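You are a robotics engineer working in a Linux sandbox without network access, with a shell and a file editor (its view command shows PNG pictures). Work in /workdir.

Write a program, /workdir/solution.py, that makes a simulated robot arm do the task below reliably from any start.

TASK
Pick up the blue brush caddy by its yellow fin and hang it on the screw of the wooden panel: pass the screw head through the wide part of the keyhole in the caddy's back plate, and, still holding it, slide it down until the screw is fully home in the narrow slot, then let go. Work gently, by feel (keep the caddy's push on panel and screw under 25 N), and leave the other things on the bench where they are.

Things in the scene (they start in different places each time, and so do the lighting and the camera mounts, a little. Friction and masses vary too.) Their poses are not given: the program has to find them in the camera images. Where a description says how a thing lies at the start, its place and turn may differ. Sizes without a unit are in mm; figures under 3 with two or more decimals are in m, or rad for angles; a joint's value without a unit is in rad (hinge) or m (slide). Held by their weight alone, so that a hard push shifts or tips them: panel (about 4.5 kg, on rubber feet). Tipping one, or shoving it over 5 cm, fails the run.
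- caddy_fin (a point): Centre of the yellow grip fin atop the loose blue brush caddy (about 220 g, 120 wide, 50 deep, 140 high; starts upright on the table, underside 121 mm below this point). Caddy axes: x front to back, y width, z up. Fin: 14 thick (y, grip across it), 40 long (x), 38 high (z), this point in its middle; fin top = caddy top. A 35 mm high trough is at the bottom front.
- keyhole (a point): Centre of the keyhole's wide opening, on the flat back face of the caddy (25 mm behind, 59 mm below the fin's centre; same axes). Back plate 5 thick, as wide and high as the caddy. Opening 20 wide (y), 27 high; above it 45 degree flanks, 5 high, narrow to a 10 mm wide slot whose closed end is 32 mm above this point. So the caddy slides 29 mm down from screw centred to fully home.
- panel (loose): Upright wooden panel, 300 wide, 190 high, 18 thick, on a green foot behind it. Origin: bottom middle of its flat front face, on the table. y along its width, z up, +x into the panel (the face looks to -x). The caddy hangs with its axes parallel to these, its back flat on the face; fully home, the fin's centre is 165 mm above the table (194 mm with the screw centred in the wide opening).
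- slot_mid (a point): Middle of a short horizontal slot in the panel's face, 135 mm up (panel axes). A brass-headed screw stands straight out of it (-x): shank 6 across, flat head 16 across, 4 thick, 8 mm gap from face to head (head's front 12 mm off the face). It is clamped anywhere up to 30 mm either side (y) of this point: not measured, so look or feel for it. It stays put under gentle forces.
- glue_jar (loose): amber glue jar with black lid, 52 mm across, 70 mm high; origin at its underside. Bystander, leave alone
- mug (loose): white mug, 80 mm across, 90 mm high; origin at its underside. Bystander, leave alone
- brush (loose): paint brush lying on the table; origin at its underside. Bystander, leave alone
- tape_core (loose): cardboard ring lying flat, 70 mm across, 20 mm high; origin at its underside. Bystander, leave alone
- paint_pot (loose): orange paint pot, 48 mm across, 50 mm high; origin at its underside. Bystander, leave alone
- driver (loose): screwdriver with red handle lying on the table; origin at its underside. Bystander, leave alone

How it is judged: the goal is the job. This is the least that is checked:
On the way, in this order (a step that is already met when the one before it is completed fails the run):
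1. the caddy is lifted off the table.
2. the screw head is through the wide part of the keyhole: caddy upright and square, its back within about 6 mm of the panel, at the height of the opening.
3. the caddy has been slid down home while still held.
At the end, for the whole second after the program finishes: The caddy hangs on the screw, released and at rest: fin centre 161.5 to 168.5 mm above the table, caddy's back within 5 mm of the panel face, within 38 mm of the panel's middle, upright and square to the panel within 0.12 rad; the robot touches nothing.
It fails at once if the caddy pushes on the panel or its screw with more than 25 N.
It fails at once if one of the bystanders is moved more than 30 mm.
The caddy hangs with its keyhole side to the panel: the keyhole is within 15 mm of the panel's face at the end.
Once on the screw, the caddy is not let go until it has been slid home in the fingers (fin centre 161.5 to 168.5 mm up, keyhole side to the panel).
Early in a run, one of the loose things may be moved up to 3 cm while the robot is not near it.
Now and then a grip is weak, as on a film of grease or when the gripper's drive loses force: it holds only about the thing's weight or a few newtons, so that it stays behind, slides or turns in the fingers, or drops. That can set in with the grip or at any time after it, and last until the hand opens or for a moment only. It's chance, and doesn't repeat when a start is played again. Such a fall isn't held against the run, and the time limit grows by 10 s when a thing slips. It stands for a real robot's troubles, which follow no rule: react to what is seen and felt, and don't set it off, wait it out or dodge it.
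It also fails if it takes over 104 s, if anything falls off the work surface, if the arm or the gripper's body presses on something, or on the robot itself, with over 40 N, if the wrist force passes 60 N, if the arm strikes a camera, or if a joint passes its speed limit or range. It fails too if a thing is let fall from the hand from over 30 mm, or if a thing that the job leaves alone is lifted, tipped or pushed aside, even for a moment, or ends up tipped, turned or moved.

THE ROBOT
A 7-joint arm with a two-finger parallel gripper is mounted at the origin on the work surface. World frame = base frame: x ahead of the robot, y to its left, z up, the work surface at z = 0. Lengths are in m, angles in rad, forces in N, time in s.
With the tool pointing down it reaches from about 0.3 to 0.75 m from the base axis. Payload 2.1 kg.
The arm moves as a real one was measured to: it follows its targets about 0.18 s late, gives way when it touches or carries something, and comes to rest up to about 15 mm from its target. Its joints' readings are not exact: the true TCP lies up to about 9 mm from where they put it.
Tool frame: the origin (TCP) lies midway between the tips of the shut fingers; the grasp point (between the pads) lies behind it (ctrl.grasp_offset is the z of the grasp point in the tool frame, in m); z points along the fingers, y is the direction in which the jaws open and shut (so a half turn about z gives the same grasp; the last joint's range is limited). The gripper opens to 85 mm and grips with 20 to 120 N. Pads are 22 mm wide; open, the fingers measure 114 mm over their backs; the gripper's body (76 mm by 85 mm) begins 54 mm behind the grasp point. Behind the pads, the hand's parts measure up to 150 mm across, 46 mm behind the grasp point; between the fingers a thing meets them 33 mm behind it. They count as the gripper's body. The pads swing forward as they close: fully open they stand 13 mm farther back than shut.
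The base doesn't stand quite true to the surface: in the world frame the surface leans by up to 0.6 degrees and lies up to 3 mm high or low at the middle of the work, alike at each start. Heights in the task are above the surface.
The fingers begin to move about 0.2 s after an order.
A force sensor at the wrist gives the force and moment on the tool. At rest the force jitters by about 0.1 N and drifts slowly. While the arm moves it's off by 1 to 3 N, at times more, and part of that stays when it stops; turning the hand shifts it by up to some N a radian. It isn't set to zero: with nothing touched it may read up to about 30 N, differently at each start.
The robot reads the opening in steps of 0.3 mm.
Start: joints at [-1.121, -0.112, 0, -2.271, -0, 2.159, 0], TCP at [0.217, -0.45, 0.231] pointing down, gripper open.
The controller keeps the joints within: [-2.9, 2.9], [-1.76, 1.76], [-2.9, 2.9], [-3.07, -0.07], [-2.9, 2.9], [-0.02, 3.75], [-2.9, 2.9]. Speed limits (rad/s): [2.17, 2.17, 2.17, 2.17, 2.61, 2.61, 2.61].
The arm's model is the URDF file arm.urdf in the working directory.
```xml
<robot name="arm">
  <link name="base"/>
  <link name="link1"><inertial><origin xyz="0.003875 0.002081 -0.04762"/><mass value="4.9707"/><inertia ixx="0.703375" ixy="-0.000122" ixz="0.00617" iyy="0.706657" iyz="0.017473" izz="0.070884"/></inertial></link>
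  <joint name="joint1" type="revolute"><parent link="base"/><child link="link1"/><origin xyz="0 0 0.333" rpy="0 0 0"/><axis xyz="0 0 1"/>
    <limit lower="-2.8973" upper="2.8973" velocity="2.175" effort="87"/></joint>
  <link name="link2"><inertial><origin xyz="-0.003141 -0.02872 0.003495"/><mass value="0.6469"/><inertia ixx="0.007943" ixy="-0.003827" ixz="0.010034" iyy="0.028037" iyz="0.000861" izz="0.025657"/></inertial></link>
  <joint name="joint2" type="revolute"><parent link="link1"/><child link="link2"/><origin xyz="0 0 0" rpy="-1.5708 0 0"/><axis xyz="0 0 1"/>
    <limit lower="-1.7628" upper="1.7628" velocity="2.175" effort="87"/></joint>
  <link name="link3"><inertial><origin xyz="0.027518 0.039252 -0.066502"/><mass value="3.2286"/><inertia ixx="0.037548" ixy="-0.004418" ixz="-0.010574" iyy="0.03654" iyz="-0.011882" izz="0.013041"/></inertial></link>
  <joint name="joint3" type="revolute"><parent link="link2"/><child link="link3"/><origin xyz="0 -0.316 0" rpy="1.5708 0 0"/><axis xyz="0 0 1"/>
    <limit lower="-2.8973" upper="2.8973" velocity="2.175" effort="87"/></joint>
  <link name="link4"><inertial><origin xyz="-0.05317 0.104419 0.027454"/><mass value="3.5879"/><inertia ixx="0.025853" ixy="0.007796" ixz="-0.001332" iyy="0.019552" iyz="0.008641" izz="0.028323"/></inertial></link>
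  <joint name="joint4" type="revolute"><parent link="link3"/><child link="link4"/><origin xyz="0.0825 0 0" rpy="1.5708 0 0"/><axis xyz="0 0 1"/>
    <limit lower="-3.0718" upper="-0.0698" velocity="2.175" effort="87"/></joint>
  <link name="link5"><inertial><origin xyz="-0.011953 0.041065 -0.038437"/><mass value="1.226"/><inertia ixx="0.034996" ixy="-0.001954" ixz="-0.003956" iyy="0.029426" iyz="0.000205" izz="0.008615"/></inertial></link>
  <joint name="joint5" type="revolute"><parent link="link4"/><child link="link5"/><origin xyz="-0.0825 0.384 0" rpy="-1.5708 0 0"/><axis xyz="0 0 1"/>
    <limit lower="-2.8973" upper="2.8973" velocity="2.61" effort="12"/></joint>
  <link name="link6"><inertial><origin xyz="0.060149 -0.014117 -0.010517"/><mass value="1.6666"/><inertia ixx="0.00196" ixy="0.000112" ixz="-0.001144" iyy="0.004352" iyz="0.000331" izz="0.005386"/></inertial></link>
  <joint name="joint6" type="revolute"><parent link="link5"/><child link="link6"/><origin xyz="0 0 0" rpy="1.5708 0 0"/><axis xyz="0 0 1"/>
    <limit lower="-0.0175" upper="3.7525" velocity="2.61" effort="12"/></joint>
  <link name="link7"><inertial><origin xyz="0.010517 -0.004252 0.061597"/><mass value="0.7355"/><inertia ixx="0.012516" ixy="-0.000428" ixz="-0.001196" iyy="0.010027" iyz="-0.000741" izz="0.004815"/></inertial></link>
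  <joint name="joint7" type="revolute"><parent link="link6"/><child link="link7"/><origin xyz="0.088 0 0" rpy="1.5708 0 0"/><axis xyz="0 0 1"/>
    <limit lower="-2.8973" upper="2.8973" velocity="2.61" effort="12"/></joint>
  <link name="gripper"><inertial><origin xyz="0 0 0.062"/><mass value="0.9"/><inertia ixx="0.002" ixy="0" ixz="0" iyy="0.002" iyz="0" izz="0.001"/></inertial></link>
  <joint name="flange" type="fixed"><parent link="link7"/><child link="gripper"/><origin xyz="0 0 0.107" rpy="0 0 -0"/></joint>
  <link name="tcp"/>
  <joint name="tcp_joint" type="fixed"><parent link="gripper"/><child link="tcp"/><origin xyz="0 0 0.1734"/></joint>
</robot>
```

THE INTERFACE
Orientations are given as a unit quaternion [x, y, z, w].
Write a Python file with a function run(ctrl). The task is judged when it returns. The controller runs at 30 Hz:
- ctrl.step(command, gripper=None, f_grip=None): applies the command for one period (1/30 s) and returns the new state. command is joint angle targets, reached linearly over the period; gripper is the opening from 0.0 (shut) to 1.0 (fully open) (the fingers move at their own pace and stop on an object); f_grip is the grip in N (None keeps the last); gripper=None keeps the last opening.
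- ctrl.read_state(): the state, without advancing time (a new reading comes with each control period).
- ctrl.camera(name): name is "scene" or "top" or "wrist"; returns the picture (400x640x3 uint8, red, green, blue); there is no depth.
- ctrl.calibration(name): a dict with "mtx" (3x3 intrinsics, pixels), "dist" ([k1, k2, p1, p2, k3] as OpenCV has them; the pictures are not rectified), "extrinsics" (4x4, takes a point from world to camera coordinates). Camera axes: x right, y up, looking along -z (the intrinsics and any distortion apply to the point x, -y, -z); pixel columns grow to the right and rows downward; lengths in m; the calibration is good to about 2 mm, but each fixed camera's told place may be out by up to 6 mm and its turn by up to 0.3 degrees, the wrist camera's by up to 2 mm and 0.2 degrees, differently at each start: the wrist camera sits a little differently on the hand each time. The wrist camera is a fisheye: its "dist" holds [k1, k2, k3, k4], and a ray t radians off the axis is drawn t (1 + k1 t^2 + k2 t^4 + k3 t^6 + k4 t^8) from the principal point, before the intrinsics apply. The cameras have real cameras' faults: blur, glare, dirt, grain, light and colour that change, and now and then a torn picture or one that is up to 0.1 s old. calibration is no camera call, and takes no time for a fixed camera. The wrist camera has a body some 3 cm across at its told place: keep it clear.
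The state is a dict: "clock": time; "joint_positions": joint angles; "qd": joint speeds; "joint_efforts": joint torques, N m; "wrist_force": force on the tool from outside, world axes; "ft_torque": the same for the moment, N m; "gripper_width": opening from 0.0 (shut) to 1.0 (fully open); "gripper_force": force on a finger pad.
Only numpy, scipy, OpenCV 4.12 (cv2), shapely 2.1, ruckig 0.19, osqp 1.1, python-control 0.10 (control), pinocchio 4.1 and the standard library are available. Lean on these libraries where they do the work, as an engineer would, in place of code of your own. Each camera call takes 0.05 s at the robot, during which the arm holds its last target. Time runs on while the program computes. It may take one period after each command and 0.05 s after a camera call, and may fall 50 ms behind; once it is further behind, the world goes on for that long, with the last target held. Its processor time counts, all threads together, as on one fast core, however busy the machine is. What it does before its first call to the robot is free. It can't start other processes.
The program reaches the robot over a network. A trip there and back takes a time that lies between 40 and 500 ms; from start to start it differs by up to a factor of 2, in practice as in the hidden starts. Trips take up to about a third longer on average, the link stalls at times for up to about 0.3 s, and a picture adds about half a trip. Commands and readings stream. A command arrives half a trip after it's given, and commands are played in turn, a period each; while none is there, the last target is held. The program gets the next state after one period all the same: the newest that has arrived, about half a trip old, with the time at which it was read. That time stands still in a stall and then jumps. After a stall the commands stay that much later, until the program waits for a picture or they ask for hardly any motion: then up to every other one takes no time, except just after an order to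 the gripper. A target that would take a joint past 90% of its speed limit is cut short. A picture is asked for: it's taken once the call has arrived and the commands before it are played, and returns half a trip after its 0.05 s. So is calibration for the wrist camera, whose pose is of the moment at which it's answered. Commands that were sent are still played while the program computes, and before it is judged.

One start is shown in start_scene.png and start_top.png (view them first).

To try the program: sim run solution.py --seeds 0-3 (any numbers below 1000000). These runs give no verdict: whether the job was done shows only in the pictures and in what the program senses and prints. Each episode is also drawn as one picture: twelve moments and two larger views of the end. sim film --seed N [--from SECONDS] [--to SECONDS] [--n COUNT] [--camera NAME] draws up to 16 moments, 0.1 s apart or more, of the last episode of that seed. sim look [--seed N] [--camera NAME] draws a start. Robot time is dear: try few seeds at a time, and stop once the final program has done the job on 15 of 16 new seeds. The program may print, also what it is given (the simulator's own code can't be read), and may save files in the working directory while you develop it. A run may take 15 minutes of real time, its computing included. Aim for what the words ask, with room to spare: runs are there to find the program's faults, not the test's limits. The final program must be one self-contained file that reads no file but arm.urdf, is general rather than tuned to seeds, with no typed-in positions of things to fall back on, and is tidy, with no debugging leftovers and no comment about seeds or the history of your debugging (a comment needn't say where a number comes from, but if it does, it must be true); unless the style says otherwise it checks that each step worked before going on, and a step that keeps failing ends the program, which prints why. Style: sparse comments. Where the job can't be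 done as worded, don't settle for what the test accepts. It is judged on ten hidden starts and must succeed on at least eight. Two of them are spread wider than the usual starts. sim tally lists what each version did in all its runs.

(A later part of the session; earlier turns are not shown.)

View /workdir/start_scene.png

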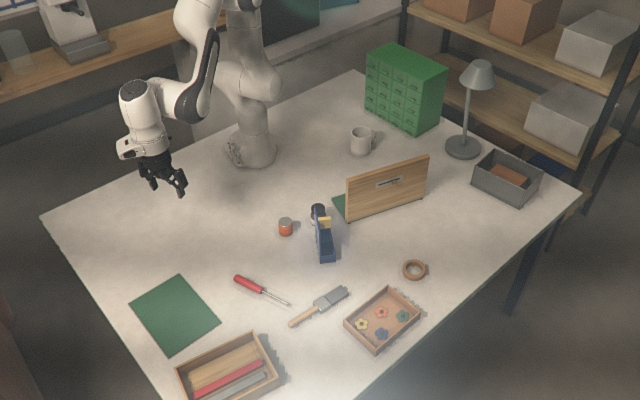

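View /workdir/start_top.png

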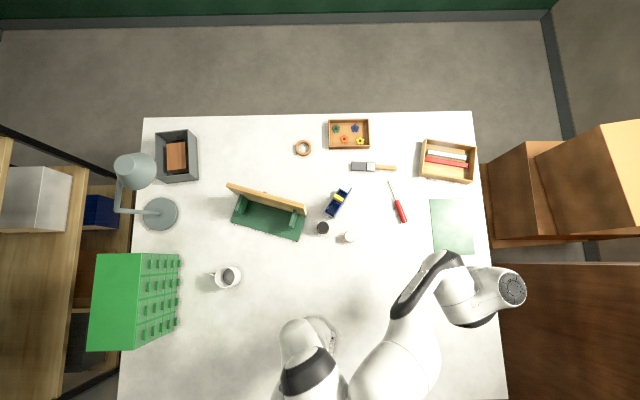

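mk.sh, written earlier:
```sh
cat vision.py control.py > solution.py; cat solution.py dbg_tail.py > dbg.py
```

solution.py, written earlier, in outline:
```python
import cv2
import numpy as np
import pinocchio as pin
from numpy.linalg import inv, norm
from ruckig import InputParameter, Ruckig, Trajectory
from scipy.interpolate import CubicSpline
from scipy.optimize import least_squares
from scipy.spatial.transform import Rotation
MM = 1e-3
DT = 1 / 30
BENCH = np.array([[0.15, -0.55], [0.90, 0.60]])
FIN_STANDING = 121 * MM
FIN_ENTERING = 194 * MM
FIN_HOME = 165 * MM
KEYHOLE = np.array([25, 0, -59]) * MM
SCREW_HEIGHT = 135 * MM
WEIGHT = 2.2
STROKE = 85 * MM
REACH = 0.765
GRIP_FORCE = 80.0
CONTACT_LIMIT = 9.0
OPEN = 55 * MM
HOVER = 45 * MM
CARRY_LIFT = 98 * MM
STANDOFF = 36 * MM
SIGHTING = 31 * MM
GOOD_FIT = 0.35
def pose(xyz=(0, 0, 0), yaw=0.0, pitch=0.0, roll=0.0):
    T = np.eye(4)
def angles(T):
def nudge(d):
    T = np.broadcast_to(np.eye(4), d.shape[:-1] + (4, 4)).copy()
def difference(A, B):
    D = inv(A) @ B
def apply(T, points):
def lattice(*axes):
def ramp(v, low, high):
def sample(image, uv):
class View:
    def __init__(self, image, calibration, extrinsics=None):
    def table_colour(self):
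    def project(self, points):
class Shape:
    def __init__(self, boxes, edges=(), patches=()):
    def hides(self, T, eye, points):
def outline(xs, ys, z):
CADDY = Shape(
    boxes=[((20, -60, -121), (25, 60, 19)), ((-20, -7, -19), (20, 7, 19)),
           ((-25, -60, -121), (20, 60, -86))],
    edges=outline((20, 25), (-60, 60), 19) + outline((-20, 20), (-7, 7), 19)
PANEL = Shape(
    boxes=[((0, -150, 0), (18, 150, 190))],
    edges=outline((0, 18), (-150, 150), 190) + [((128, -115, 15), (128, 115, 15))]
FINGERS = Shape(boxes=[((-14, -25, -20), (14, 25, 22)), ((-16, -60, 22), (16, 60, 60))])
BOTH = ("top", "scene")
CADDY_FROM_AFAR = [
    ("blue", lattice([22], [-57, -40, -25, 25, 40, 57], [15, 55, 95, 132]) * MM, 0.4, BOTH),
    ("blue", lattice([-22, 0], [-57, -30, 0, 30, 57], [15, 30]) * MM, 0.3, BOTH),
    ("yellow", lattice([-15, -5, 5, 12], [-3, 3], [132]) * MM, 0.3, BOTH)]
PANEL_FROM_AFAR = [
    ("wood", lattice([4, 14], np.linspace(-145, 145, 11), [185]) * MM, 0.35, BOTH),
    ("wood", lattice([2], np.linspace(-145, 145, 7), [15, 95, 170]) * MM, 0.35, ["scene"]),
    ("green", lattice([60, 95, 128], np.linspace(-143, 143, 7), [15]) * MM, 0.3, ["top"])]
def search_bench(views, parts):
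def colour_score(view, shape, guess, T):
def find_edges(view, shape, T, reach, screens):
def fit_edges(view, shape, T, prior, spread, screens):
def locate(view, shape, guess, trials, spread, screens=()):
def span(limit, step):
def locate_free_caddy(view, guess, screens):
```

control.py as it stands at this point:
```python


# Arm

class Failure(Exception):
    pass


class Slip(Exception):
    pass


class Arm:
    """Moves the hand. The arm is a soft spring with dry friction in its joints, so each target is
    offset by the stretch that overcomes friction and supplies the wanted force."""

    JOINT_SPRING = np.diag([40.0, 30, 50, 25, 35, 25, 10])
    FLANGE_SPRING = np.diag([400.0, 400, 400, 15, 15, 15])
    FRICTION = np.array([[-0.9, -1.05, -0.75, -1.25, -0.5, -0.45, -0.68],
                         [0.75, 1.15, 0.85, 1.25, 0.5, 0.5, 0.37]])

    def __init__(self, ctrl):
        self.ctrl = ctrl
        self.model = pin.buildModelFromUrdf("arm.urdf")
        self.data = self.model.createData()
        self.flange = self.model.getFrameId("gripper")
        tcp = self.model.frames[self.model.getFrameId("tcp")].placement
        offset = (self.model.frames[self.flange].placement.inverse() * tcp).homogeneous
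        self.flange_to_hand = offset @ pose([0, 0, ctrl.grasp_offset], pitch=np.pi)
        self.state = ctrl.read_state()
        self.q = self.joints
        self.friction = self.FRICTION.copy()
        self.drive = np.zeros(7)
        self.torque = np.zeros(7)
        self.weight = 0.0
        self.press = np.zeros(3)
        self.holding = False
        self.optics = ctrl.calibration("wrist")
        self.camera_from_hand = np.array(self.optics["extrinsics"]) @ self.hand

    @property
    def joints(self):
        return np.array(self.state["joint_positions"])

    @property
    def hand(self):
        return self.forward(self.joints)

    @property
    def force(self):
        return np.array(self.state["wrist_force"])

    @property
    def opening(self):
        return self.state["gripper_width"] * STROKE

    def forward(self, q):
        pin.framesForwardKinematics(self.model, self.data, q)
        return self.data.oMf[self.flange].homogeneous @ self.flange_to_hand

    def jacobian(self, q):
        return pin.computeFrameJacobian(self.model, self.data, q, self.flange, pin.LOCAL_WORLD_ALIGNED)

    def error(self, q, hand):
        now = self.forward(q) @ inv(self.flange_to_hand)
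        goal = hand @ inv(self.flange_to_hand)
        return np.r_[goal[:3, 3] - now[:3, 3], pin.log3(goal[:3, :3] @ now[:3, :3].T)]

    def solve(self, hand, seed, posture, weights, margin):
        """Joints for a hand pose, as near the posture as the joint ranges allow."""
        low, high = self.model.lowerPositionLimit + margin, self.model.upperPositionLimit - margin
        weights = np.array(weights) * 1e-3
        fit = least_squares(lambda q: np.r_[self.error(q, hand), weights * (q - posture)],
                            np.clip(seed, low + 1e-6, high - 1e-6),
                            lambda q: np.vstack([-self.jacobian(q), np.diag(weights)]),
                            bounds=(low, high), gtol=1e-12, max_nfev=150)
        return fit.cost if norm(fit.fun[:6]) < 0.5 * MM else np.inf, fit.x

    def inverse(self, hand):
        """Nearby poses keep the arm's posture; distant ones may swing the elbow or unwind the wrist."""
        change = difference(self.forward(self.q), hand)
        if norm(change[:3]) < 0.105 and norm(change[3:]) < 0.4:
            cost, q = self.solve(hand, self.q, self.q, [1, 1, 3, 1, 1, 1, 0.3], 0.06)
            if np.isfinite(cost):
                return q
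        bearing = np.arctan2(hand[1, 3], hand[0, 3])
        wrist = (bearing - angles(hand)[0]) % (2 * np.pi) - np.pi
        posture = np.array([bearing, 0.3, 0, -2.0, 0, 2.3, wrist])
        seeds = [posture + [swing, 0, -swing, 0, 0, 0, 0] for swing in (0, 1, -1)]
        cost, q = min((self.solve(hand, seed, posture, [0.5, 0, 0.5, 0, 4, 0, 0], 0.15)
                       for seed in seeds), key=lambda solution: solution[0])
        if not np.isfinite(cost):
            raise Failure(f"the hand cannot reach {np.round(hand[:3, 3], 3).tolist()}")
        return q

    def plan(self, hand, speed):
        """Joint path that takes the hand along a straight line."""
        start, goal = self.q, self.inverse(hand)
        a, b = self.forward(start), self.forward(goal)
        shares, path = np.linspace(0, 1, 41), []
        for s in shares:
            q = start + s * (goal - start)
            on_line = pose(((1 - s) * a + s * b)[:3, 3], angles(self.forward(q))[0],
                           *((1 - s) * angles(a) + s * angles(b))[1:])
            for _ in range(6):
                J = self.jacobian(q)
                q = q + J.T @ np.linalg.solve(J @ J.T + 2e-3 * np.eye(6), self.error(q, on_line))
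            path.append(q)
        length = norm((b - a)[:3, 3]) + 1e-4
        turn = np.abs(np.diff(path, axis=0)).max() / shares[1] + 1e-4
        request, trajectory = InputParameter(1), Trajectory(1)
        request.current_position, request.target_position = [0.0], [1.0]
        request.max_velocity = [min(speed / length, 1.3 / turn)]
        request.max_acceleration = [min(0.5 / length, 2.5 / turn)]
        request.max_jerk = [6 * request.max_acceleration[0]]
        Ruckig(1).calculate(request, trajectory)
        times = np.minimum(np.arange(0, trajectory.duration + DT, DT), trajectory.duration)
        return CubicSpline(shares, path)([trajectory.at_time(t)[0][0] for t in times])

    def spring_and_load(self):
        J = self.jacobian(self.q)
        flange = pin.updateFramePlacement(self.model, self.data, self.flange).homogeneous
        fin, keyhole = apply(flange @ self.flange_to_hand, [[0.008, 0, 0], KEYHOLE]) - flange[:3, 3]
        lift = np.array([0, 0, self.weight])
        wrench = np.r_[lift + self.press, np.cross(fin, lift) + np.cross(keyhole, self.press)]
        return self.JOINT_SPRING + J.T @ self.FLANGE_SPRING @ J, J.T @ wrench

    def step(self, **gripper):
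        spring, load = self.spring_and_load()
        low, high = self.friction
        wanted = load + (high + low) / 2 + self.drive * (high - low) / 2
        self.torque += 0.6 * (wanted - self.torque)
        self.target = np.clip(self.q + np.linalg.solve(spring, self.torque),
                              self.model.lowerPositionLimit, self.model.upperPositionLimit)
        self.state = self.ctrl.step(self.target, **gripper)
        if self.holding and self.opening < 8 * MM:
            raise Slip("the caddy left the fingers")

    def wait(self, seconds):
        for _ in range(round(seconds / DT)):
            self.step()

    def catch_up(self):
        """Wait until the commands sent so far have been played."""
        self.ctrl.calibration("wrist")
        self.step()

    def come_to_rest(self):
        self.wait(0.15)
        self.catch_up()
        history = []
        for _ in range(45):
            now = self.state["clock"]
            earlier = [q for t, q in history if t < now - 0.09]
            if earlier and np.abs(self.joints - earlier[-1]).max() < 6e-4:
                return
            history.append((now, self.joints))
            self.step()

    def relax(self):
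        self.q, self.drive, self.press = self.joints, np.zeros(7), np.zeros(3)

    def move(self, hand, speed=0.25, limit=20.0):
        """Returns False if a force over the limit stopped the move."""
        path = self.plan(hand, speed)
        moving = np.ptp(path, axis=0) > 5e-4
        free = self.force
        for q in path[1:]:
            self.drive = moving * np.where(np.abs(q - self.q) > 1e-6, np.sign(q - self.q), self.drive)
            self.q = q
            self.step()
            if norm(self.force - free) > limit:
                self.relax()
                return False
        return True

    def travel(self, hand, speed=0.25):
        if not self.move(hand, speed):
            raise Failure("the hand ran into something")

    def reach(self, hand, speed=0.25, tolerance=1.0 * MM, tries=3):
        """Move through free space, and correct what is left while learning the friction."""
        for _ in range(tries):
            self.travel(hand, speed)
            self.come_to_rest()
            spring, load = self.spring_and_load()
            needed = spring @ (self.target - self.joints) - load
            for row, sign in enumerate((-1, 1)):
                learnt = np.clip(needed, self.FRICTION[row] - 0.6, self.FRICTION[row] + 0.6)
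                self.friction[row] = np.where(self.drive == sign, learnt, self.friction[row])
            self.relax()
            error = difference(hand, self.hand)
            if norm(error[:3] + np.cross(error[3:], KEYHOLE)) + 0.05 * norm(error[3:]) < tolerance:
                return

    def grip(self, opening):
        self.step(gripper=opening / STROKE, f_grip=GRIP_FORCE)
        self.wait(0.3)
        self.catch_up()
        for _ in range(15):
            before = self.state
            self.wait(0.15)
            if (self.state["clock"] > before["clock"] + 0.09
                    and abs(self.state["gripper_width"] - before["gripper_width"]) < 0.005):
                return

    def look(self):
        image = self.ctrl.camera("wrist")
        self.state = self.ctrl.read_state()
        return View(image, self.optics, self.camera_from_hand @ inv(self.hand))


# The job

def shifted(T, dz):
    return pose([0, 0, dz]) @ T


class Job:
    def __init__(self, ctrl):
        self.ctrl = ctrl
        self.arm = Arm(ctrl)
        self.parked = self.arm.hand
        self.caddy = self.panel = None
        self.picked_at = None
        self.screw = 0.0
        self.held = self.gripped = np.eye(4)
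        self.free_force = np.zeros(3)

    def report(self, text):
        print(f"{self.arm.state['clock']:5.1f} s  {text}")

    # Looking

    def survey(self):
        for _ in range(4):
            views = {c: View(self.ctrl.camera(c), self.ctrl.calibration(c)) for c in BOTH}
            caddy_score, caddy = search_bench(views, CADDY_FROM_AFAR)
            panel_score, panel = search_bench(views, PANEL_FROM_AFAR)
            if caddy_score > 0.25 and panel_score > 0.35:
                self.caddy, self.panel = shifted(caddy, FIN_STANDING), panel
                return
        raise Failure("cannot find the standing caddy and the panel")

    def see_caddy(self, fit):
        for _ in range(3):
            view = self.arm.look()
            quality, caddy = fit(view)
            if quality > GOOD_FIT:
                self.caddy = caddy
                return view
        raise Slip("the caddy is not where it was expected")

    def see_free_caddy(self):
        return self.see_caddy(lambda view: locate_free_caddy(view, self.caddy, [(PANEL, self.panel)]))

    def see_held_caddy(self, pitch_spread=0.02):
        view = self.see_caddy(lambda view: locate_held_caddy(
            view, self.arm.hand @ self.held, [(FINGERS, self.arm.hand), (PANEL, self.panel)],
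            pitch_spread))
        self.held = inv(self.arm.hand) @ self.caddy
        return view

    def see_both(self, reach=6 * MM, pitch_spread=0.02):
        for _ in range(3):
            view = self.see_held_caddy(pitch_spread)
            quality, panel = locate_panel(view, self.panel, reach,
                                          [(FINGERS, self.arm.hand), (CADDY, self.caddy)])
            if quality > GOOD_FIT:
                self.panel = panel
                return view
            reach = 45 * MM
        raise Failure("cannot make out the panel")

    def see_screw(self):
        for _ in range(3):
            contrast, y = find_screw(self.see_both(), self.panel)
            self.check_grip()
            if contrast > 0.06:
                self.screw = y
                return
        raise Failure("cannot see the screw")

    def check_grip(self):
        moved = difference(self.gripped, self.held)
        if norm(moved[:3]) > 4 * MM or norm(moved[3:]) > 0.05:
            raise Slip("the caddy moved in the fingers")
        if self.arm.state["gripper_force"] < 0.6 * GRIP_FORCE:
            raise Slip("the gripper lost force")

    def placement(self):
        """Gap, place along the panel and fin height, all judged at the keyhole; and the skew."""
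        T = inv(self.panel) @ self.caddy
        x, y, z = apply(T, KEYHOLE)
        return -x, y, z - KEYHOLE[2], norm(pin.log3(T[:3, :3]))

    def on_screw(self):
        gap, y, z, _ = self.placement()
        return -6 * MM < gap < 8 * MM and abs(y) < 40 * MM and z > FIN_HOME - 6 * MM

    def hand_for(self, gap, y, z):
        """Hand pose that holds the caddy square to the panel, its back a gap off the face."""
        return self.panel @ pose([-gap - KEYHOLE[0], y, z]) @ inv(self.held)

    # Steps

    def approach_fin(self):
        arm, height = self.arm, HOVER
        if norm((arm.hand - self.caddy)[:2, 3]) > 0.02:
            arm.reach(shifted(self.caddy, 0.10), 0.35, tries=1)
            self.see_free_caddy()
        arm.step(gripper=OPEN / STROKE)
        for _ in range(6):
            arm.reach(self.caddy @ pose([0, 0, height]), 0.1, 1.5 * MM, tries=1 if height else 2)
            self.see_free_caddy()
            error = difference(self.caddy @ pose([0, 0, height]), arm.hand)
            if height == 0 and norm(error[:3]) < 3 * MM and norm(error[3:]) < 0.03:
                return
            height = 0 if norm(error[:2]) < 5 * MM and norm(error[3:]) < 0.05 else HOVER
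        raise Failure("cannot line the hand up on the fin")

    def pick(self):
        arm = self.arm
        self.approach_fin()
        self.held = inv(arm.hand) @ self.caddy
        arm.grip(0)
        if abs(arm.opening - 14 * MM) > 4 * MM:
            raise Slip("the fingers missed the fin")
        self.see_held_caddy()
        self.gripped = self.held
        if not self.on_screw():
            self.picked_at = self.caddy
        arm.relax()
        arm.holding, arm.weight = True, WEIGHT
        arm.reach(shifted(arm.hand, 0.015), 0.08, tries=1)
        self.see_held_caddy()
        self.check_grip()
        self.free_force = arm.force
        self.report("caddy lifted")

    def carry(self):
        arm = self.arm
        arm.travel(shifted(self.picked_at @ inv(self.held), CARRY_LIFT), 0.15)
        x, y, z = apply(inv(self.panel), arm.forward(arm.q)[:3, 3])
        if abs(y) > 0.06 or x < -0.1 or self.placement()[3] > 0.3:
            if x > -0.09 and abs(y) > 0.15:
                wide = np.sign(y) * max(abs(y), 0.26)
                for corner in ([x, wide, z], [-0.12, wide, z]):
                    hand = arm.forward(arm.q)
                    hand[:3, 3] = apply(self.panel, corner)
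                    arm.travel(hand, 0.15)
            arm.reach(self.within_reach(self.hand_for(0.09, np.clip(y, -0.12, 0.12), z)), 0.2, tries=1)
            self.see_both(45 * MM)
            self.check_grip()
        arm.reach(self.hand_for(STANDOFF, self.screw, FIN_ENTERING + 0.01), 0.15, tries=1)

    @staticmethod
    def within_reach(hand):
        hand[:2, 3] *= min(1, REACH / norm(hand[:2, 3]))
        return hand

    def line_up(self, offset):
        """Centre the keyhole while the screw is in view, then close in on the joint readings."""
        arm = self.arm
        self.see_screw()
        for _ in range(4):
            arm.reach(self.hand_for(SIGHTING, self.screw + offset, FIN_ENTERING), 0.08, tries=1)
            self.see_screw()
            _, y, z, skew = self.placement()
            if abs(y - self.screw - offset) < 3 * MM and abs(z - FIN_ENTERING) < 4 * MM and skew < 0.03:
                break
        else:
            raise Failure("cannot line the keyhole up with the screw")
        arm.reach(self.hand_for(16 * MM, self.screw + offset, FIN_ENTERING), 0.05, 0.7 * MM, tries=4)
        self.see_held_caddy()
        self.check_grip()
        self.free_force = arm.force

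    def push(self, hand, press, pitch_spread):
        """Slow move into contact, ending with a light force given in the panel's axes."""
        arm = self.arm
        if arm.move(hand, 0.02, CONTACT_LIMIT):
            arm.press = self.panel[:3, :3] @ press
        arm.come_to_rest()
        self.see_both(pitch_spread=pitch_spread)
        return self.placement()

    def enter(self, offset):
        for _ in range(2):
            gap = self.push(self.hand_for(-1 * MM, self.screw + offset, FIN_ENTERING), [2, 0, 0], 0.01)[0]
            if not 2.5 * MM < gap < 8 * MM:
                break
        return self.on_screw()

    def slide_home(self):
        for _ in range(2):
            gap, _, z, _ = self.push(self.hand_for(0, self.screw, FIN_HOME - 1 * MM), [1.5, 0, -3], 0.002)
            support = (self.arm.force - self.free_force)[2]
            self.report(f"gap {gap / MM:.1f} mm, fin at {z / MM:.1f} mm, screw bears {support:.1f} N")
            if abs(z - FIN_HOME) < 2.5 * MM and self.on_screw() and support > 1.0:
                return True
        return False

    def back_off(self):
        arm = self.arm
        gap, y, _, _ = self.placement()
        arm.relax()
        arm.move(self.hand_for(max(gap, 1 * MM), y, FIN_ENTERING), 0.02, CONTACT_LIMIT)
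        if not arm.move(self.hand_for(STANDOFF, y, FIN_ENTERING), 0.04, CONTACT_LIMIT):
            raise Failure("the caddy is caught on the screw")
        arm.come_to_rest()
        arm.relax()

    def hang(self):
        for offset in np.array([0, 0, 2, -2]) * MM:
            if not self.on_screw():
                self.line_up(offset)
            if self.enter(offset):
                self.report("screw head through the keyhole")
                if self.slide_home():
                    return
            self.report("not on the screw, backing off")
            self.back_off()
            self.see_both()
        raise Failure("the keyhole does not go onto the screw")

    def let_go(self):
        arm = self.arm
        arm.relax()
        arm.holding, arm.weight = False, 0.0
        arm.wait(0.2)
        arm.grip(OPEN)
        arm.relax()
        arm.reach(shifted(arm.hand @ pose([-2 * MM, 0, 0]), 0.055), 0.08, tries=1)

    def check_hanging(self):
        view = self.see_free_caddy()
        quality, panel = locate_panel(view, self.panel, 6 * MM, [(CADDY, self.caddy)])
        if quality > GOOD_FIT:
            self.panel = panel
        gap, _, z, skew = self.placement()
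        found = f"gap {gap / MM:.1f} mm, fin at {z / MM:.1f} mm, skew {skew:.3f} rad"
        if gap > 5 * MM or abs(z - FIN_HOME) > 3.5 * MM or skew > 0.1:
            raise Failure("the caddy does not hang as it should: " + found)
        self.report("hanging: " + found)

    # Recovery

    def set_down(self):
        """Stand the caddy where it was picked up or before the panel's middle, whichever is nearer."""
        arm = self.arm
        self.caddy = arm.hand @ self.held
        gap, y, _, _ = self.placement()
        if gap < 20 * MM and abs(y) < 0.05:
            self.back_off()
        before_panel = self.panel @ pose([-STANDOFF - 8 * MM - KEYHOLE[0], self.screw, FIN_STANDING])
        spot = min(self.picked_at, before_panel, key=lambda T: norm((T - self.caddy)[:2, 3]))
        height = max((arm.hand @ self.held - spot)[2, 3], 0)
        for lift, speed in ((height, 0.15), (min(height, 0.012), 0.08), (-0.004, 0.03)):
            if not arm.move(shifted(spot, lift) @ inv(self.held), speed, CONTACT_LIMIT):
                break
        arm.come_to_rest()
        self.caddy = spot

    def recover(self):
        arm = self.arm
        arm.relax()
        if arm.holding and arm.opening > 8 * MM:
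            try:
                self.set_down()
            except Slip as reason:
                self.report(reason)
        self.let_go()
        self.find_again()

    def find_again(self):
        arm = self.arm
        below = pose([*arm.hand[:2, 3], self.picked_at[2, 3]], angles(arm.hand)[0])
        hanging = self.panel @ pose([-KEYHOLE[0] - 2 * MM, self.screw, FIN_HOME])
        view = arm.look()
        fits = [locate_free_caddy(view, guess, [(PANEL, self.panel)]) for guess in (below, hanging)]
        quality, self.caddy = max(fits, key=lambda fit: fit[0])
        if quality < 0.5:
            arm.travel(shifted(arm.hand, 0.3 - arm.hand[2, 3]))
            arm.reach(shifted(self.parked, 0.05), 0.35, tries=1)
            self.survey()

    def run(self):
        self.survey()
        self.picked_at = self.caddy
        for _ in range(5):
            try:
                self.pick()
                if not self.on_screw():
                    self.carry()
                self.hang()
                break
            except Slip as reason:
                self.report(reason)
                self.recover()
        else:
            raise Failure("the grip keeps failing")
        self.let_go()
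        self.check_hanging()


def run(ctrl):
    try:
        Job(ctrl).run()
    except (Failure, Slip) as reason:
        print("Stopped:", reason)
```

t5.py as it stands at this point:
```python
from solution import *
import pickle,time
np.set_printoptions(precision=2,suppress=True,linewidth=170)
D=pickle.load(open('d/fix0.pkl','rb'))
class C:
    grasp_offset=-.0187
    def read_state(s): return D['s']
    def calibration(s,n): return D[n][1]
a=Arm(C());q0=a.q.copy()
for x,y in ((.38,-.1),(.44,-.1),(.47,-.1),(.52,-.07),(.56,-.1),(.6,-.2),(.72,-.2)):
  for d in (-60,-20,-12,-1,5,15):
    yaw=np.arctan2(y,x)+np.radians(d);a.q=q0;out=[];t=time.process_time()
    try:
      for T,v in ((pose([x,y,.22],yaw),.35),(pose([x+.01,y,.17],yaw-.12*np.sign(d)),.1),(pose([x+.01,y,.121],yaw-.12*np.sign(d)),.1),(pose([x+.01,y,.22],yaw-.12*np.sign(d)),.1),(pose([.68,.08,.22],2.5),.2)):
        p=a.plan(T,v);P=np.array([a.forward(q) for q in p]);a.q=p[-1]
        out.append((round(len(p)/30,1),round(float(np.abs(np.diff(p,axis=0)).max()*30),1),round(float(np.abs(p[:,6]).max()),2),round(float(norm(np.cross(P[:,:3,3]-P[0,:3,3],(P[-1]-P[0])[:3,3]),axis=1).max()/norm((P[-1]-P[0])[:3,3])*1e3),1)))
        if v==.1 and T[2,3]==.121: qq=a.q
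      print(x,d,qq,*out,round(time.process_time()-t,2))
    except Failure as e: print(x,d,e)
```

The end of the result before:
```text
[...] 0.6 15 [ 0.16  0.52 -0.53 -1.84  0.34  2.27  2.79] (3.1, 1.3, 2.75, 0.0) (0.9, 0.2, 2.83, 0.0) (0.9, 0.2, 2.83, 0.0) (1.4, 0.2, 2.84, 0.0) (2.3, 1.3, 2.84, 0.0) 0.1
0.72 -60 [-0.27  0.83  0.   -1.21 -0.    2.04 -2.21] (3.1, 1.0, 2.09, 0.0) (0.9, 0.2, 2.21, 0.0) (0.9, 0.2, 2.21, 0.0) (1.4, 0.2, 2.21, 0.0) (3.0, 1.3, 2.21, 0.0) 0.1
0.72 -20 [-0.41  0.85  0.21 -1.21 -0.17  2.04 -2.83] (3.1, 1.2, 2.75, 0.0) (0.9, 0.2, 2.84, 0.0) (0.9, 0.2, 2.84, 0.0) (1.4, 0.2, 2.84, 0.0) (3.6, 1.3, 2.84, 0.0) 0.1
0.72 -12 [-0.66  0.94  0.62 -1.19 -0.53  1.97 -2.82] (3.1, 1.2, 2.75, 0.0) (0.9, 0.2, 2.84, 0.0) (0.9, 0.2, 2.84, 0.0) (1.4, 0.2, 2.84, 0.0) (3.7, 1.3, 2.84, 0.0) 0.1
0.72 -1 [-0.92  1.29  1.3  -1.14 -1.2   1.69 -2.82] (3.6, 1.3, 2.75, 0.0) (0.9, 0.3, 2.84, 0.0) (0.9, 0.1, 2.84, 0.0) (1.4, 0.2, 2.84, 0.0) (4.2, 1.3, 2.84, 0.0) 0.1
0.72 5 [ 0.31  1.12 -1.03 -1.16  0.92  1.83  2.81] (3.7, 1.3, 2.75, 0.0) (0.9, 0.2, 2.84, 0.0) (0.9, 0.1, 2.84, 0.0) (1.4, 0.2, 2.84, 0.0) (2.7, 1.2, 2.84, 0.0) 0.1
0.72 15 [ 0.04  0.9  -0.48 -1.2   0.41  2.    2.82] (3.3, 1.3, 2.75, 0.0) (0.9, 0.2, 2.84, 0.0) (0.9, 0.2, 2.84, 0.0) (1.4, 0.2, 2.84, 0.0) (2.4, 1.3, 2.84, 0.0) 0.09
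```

```bash
cd /workdir; python - <<'E'
s=open('control.py').read()
s=s.replace('''        seeds = [posture + [swing, 0, -swing, 0, 0, 0, 0] for swing in (0, 1, -1)]
        cost, q = min((self.solve(hand, seed, posture, [0.5, 0, 0.5, 0, 4, 0, 0], 0.15)
                       for seed in seeds), key=lambda solution: solution[0])
''','''        seeds = [posture + [swing, lean, -swing, 0, 0, 0, 0]
                 for swing, lean in ((0, 0), (1.2, 0.3), (-1.2, 0.3), (1.2, -0.8), (-1.2, -0.8))]
        margin = np.array([0.2, 0.2, 1.3, 0.2, 0.2, 0.2, 0.2])
        cost, q = min((self.solve(hand, seed, posture, [0.5, 0, 0.5, 0, 4, 0, 0], margin)
                       for seed in seeds), key=lambda solution: solution[0])
''')
s=s.replace('''            q = start + s * (goal - start)
''','''            q = seed = start + s * (goal - start)
''').replace('''            for _ in range(6):
                J = self.jacobian(q)
                q = q + J.T @ np.linalg.solve(J @ J.T + 2e-3 * np.eye(6), self.error(q, on_line))
''','''            for _ in range(4):
                J = self.jacobian(q)
                pull = J.T * [50, 50, 1000, 50, 50, 50]
                q = q + np.linalg.solve(pull @ J + np.eye(7), pull @ self.error(q, on_line) + seed - q)
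''')
open('control.py','w').write(s)
s=open('t5.py').read()
s=s.replace("out.append((","out.append((round(float((P[:,2,3].min()-min(P[0,2,3],P[-1,2,3]))*1e3)),").replace("(.52,-.07),","(.49,-.1),(.52,-.07),").replace("(.6,-.2),","")
open('t5.py','w').write(s)
E
sh mk.sh; OMP_NUM_THREADS=1 python t5.py
```

```text
0.38 -60 [-0.25 -0.15  0.   -2.71  0.    2.56 -2.21] (0, 2.5, 1.2, 2.09, 11.2) (0, 0.9, 0.3, 2.21, 0.3) (0, 0.9, 0.3, 2.21, 0.3) (0, 1.4, 0.3, 2.21, 1.1) (0, 3.1, 1.3, 2.21, 5.4) 0.16
0.38 -20 [ 0.07 -0.16 -0.34 -2.71 -0.1   2.56 -2.84] (0, 3.0, 1.2, 2.7, 10.9) (0, 0.9, 0.3, 2.83, 0.3) (0, 0.9, 0.3, 2.84, 0.4) (0, 1.4, 0.3, 2.84, 1.4) (0, 3.5, 1.3, 2.78, 3.9) 0.14
0.38 -12 [ 0.55 -0.22 -0.85 -2.7  -0.29  2.54 -2.84] (0, 3.1, 1.2, 2.7, 9.8) (0, 0.9, 0.3, 2.84, 0.5) (0, 0.9, 0.4, 2.84, 1.1) (0, 1.4, 0.4, 2.84, 2.6) (0, 3.6, 1.3, 2.7, 2.7) 0.14
0.38 -1 [ 0.88 -0.36 -1.2  -2.68 -0.56  2.47 -2.84] (0, 3.1, 1.2, 2.7, 6.2) (0, 0.9, 0.4, 2.84, 0.7) (0, 0.9, 0.4, 2.84, 1.2) (0, 1.4, 0.5, 2.84, 3.5) (0, 3.7, 1.3, 2.68, 9.9) 0.13
0.38 5 [-1.31 -0.31  1.12 -2.69  0.48  2.49  2.84] (0, 2.9, 1.3, 2.7, 8.4) (0, 0.9, 0.3, 2.84, 0.7) (0, 0.9, 0.4, 2.84, 1.3) (0, 1.4, 0.4, 2.84, 3.4) (0, 2.8, 1.2, 2.67, 11.2) 0.14
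0.38 15 [-0.95 -0.2   0.73 -2.7   0.23  2.54  2.84] (0, 2.9, 1.3, 2.7, 10.7) (0, 0.9, 0.3, 2.84, 0.5) (0, 0.9, 0.4, 2.84, 0.9) (0, 1.4, 0.4, 2.84, 2.3) (0, 2.6, 1.2, 2.72, 5.7) 0.14
0.44 -60 [-0.22  0.    0.   -2.52 -0.    2.53 -2.21] (0, 2.5, 1.2, 2.09, 12.7) (0, 0.9, 0.3, 2.21, 0.2) (0, 0.9, 0.3, 2.21, 0.2) (0, 1.4, 0.3, 2.21, 0.9) (0, 3.1, 1.3, 2.21, 4.8) 0.16
0.44 -20 [ 1.37 -0.17 -1.62 -2.51 -0.29  2.5  -2.7 ] (0, 3.0, 1.2, 2.7, 12.6) (0, 0.9, 0.3, 2.84, 0.6) (0, 1.5, 1.3, 2.84, 3.7) (0, 1.4, 0.5, 2.7, 11.0) (0, 3.6, 1.3, 2.38, 22.6) 0.16
0.44 -12 [ 1.37 -0.22 -1.62 -2.51 -0.36  2.49 -2.79] (0, 3.0, 1.2, 2.7, 11.7) (0, 0.9, 0.5, 2.84, 1.4) (0, 1.1, 0.9, 2.84, 0.7) (0, 1.4, 0.5, 2.79, 9.6) (0, 3.7, 1.3, 2.51, 23.1) 0.15
0.44 -1 [ 1.36 -0.44 -1.62 -2.48 -0.67  2.38 -2.76] (0, 3.1, 1.2, 2.7, 6.3) (0, 0.9, 0.4, 2.84, 1.1) (0, 0.9, 0.6, 2.84, 0.2) (0, 1.4, 0.4, 2.76, 4.9) (0, 3.9, 1.3, 2.65, 25.7) 0.14
0.44 5 [-1.8  -0.35  1.62 -2.49  0.55  2.43  2.78] (0, 2.9, 1.3, 2.7, 9.1) (0, 0.9, 0.5, 2.84, 1.2) (0, 1.0, 0.7, 2.84, 0.6) (0, 1.4, 0.4, 2.78, 6.5) (0, 2.8, 1.3, 2.61, 28.4) 0.14
0.44 15 [-1.81 -0.2   1.62 -2.51  0.33  2.5   2.77] (0, 2.9, 1.3, 2.7, 12.5) (0, 1.0, 0.6, 2.84, 1.3) (0, 1.2, 1.0, 2.84, 0.1) (0, 1.4, 0.5, 2.77, 10.2) (0, 2.7, 1.3, 2.47, 25.9) 0.14
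0.47 -60 [-0.21  0.08  0.   -2.42 -0.    2.5  -2.21] (0, 2.4, 1.2, 2.09, 13.5) (0, 0.9, 0.3, 2.21, 0.2) (0, 0.9, 0.3, 2.21, 0.2) (0, 1.4, 0.3, 2.21, 0.8) (0, 3.1, 1.3, 2.21, 4.5) 0.15
0.47 -20 [ 1.5  -0.59 -1.71 -2.37 -0.81  2.28 -2.34] (0, 3.0, 1.2, 2.7, 14.3) (0, 1.2, 1.0, 2.84, 2.9) (0, 1.4, 1.2, 2.84, 14.4) (0, 1.4, 0.4, 2.35, 2.6) (0, 3.7, 1.3, 2.35, 34.8) 0.15
0.47 -12 [ 1.52 -0.53 -1.73 -2.38 -0.75  2.32 -2.52] (0, 3.0, 1.3, 2.7, 13.3) (0, 1.0, 0.8, 2.84, 2.2) (0, 1.1, 0.9, 2.84, 4.4) (0, 1.4, 0.4, 2.52, 3.3) (0, 3.8, 1.3, 2.51, 34.0) 0.14
0.47 -1 [ 1.49 -0.65 -1.69 -2.36 -0.87  2.23 -2.64] (0, 3.1, 1.2, 2.7, 6.0) (0, 0.9, 0.5, 2.8, 0.8) (0, 0.9, 0.6, 2.8, 1.0) (0, 1.4, 0.3, 2.67, 2.0) (0, 3.9, 1.3, 2.67, 35.8) 0.12
0.47 5 [-1.91 -0.58  1.72 -2.37  0.8   2.28  2.62] (0, 2.9, 1.3, 2.7, 9.1) (0, 1.0, 0.5, 2.84, 1.4) (0, 1.0, 0.7, 2.84, 1.9) (0, 1.4, 0.4, 2.63, 2.7) (0, 3.1, 1.3, 2.63, 38.5) 0.14
0.47 15 [-1.93 -0.53  1.73 -2.38  0.74  2.32  2.48] (0, 2.9, 1.3, 2.7, 14.2) (0, 1.1, 0.9, 2.84, 2.3) (0, 1.2, 1.0, 2.84, 5.9) (0, 1.4, 0.4, 2.48, 3.3) (0, 3.1, 1.3, 2.47, 37.4) 0.15
0.49 -60 [-0.2   0.13  0.   -2.36 -0.    2.48 -2.21] (0, 2.4, 1.2, 2.09, 14.0) (0, 0.9, 0.2, 2.21, 0.2) (0, 0.9, 0.3, 2.21, 0.2) (0, 1.4, 0.3, 2.21, 0.8) (0, 3.1, 1.3, 2.21, 4.3) 0.16
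0.49 -20 [ 1.55 -0.81 -1.7  -2.28 -1.    2.11 -2.24] (0, 3.1, 1.2, 2.7, 16.9) (0, 1.4, 1.2, 2.7, 18.3) (0, 0.9, 0.4, 2.35, 0.3) (0, 1.4, 0.3, 2.34, 0.8) (0, 3.7, 1.3, 2.34, 44.6) 0.15
0.49 -12 [ 1.56 -0.72 -1.73 -2.29 -0.92  2.18 -2.42] (0, 3.0, 1.3, 2.7, 14.7) (0, 1.0, 0.8, 2.7, 4.6) (0, 0.9, 0.5, 2.57, 0.5) (0, 1.4, 0.3, 2.52, 1.0) (0, 3.8, 1.3, 2.52, 42.4) 0.13
0.49 -1 [ 1.55 -0.83 -1.69 -2.28 -1.01  2.1  -2.56] (0, 3.1, 1.2, 2.7, 5.6) (0, 0.9, 0.4, 2.7, 0.9) (0, 0.9, 0.4, 2.68, 0.3) (0, 1.4, 0.3, 2.67, 0.8) (0, 4.0, 1.3, 2.67, 44.9) 0.12
0.49 5 [-1.95 -0.77  1.71 -2.28  0.96  2.14  2.53] (0, 2.9, 1.3, 2.7, 8.9) (0, 0.9, 0.5, 2.7, 1.7) (0, 0.9, 0.5, 2.65, 0.4) (0, 1.4, 0.3, 2.63, 0.9) (0, 3.5, 1.3, 2.63, 47.7) 0.12
0.49 15 [-1.96 -0.72  1.73 -2.29  0.92  2.18  2.38] (0, 2.9, 1.3, 2.7, 16.2) (0, 1.1, 0.9, 2.7, 7.3) (0, 0.9, 0.5, 2.52, 0.5) (0, 1.4, 0.3, 2.47, 1.0) (0, 3.4, 1.3, 2.47, 46.1) 0.13
0.52 -60 [-0.13  0.19  0.   -2.27 -0.    2.46 -2.21] (0, 2.5, 1.2, 2.09, 16.5) (0, 0.9, 0.2, 2.21, 0.2) (0, 0.9, 0.2, 2.21, 0.2) (0, 1.4, 0.2, 2.21, 0.8) (0, 3.1, 1.3, 2.21, 3.1) 0.12
0.52 -20 [ 1.74 -0.69 -1.82 -2.21 -0.87  2.19 -2.33] (0, 3.1, 1.3, 2.7, 29.2) (0, 1.2, 0.9, 2.7, 5.5) (0, 0.9, 0.5, 2.47, 0.3) (0, 1.4, 0.3, 2.52, 0.7) (0, 3.8, 1.3, 2.52, 44.9) 0.14
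0.52 -12 [ 1.72 -0.74 -1.79 -2.2  -0.91  2.16 -2.44] (0, 3.0, 1.3, 2.7, 19.5) (0, 1.0, 0.7, 2.7, 2.6) (0, 0.9, 0.4, 2.57, 0.2) (0, 1.4, 0.3, 2.61, 0.6) (0, 3.9, 1.3, 2.61, 47.2) 0.13
0.52 -1 [ 1.69 -0.87 -1.73 -2.19 -1.03  2.06 -2.57] (0, 3.1, 1.2, 2.7, 7.3) (0, 0.9, 0.5, 2.7, 0.8) (0, 0.9, 0.4, 2.67, 0.2) (0, 1.4, 0.3, 2.72, 0.6) (0, 4.0, 1.3, 2.72, 51.9) 0.12
0.52 5 [-1.96 -0.81  1.76 -2.19  0.98  2.11  2.53] (0, 2.9, 1.3, 2.7, 11.1) (0, 1.0, 0.6, 2.7, 1.3) (0, 0.9, 0.4, 2.64, 0.2) (0, 1.4, 0.3, 2.69, 0.6) (0, 3.8, 1.3, 2.69, 53.2) 0.12
0.52 15 [-1.99 -0.72  1.8  -2.21  0.89  2.18  2.41] (0, 2.9, 1.3, 2.7, 22.7) (0, 1.1, 0.8, 2.7, 3.5) (0, 0.9, 0.5, 2.54, 0.3) (0, 1.4, 0.3, 2.58, 0.6) (0, 3.4, 1.3, 2.58, 47.7) 0.13
0.56 -60 [-0.17  0.3   0.   -2.11 -0.    2.4  -2.21] (0, 2.5, 1.2, 2.09, 16.2) (0, 0.9, 0.2, 2.21, 0.2) (0, 0.9, 0.2, 2.21, 0.2) (0, 1.4, 0.2, 2.21, 0.8) (0, 3.1, 1.3, 2.21, 3.5) 0.17
0.56 -20 [-0.88  0.39  0.73 -2.09 -0.37  2.36 -2.66] (0, 2.9, 1.3, 2.7, 20.5) (0, 0.9, 0.2, 2.73, 0.3) (0, 0.9, 0.2, 2.73, 0.3) (0, 1.4, 0.2, 2.8, 1.4) (0, 3.6, 1.3, 2.8, 3.7) 0.13
0.56 -12 [-1.22  0.63  1.12 -2.06 -0.73  2.23 -2.57] (0, 3.1, 1.3, 2.7, 34.0) (0, 0.9, 0.4, 2.7, 0.2) (0, 0.9, 0.4, 2.68, 0.2) (0, 1.4, 0.4, 2.79, 1.1) (0, 3.6, 1.3, 2.79, 5.0) 0.13
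0.56 -1 [-1.35  0.87  1.31 -2.03 -0.99  2.05 -2.62] (0, 3.2, 1.3, 2.7, 55.4) (0, 0.9, 0.4, 2.7, 0.2) (0, 0.9, 0.3, 2.7, 0.2) (0, 1.4, 0.3, 2.79, 0.7) (0, 3.5, 1.3, 2.79, 11.1) 0.13
0.56 5 [ 0.97  0.78 -1.25 -2.04  0.9   2.12  2.6 ] (0, 3.2, 1.3, 2.7, 53.8) (0, 0.9, 0.4, 2.7, 0.2) (0, 0.9, 0.3, 2.69, 0.2) (0, 1.4, 0.3, 2.79, 0.7) (0, 2.3, 1.3, 2.79, 9.4) 0.13
0.56 15 [ 0.8   0.55 -1.02 -2.07  0.62  2.28  2.59] (0, 3.1, 1.3, 2.7, 31.8) (0, 0.9, 0.4, 2.7, 0.2) (0, 0.9, 0.3, 2.69, 0.3) (0, 1.4, 0.3, 2.8, 1.3) (0, 2.4, 1.3, 2.8, 2.7) 0.13
0.72 -60 [-0.27  0.83  0.   -1.21 -0.    2.04 -2.21] (0, 2.7, 1.2, 2.09, 24.3) (0, 0.9, 0.2, 2.21, 0.3) (0, 0.9, 0.2, 2.21, 0.3) (0, 1.4, 0.2, 2.21, 1.4) (0, 3.0, 1.3, 2.21, 9.2) 0.14
0.72 -20 [-0.47  0.86  0.3  -1.2  -0.25  2.03 -2.79] (0, 2.9, 1.3, 2.7, 23.8) (0, 0.9, 0.2, 2.81, 0.3) (0, 0.9, 0.2, 2.81, 0.3) (0, 1.4, 0.2, 2.82, 1.4) (0, 3.6, 1.3, 2.82, 10.1) 0.13
0.72 -12 [-0.72  0.98  0.73 -1.18 -0.64  1.94 -2.78] (0, 3.1, 1.3, 2.7, 27.2) (0, 0.9, 0.2, 2.8, 0.3) (0, 0.9, 0.2, 2.8, 0.3) (0, 1.4, 0.2, 2.82, 1.4) (0, 3.7, 1.3, 2.82, 13.2) 0.13
0.72 -1 [-0.94  1.4   1.46 -1.13 -1.37  1.6  -2.79] (0, 3.7, 1.2, 2.7, 43.7) (0, 0.9, 0.2, 2.81, 0.3) (0, 0.9, 0.2, 2.81, 0.3) (0, 1.4, 0.1, 2.84, 1.4) (0, 4.1, 1.3, 2.84, 23.9) 0.14
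0.72 5 [ 0.35  1.19 -1.14 -1.15  1.03  1.78  2.79] (0, 3.7, 1.3, 2.7, 53.0) (0, 0.9, 0.2, 2.81, 0.3) (0, 0.9, 0.1, 2.81, 0.3) (0, 1.4, 0.2, 2.84, 1.4) (0, 2.7, 1.2, 2.84, 14.8) 0.13
0.72 15 [ 0.1   0.92 -0.57 -1.19  0.49  1.98  2.79] (0, 3.3, 1.3, 2.7, 32.6) (0, 0.9, 0.2, 2.81, 0.3) (0, 0.9, 0.2, 2.81, 0.3) (0, 1.4, 0.2, 2.83, 1.4) (0, 2.4, 1.3, 2.83, 10.3) 0.14
```

```bash
cd /workdir; python - <<'E'
s=open('control.py').read()
s=s.replace("            cost, q = self.solve(hand, self.q, self.q, [1, 1, 3, 1, 1, 1, 0.3], 0.06)\n","            margin = 0.2 if norm(change[3:]) > 0.04 else 0.06\n            cost, q = self.solve(hand, self.q, self.q, [1, 1, 3, 1, 1, 1, 0.3], margin)\n")
s=s.replace("[50, 50, 1000, 50, 50, 50]","[150, 150, 1000, 50, 50, 50]")
open('control.py','w').write(s)
E
sh mk.sh; cat > t6.py <<'E'
from solution import *
import pickle,time
from shapely import Polygon
np.set_printoptions(precision=2,suppress=True,linewidth=170)
D=pickle.load(open('d/fix0.pkl','rb'))
class C:
    grasp_offset=-.0187
    def read_state(s): return D['s']
    def calibration(s,n): return D[n][1]
j=Job(C());a=j.arm;q0=a.q.copy();rng=np.random.default_rng(0)
rect=lambda T,x0,x1,y:Polygon(apply(T,[[x0,-y,0],[x1,-y,0],[x1,y,0],[x0,y,0]])[:,:2])
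rec=[]
def mv(h,v=.25,*x,**k):
    p=a.plan(h,v);a.q=p[-1];a.state=dict(a.state,joint_positions=a.q);rec.append(p);return True
a.move=a.reach=mv;j.see_both=lambda *x:0;j.check_grip=lambda:0
n=0;out=[]
for it in range(500):
    P=pose([rng.uniform(.44,.68),rng.uniform(.07,.33),0],np.radians(rng.uniform(115,175)))
    x,y=rng.uniform(.44,.7),rng.uniform(-.33,-.04);yaw=np.arctan2(y,x)+(rng.uniform(-.5,.5) if it%2 else rng.uniform(-3.14,3.14))
    T=pose([x,y,.121],yaw);pp=rect(P,-.012,.13,.15);c0=rect(T,-.025,.025,.06).distance(pp)
    if c0<.08 or norm(apply(P,[-.025,0,0])[:2])>.75: continue
    n+=1;rec.clear();a.q=q0;j.panel=P;j.caddy=j.picked_at=T
    try:
        mv(shifted(T@pose(yaw=rng.uniform(-.12,.12)),.1),.35);mv(shifted(T,.045),.1);mv(T,.1);j.carry()
    except Failure as e: print('fail',T[:2,3],P[:2,3],e);continue
    dev=max(norm(a.forward(q)[:2,3]-T[:2,3]) for q in rec[2]);lift=max(norm(a.forward(q)[:2,3]-T[:2,3]) for q in rec[3])
    cl=min(rect(a.forward(q),-.025,.025,.06).distance(pp) for p in rec[3:-1] for q in p[::3])
    allq=np.vstack(rec);out.append((dev*1e3,lift*1e3,cl*1e3,len(allq)/30,np.abs(np.diff(allq,axis=0)).max()*30,np.minimum(allq-a.model.lowerPositionLimit,a.model.upperPositionLimit-allq).min()))
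print(n);print(np.percentile(out,[0,1,5,50,95,99,100],axis=0))
E
OMP_NUM_THREADS=1 python t6.py
```

```text
457
[[ 0.04  0.19 37.23  7.57  0.62 -0.22]
 [ 0.04  0.2  42.28  7.92  0.65  0.05]
 [ 0.06  0.3  50.5   8.23  0.71  0.13]
 [ 0.08  0.39 78.   10.07  1.29  0.2 ]
 [ 0.21  0.75 78.04 12.2   1.3   0.8 ]
 [ 2.07  1.88 78.08 17.15  1.37  0.8 ]
 [13.9  10.   78.1  22.13  1.41  0.8 ]]
```

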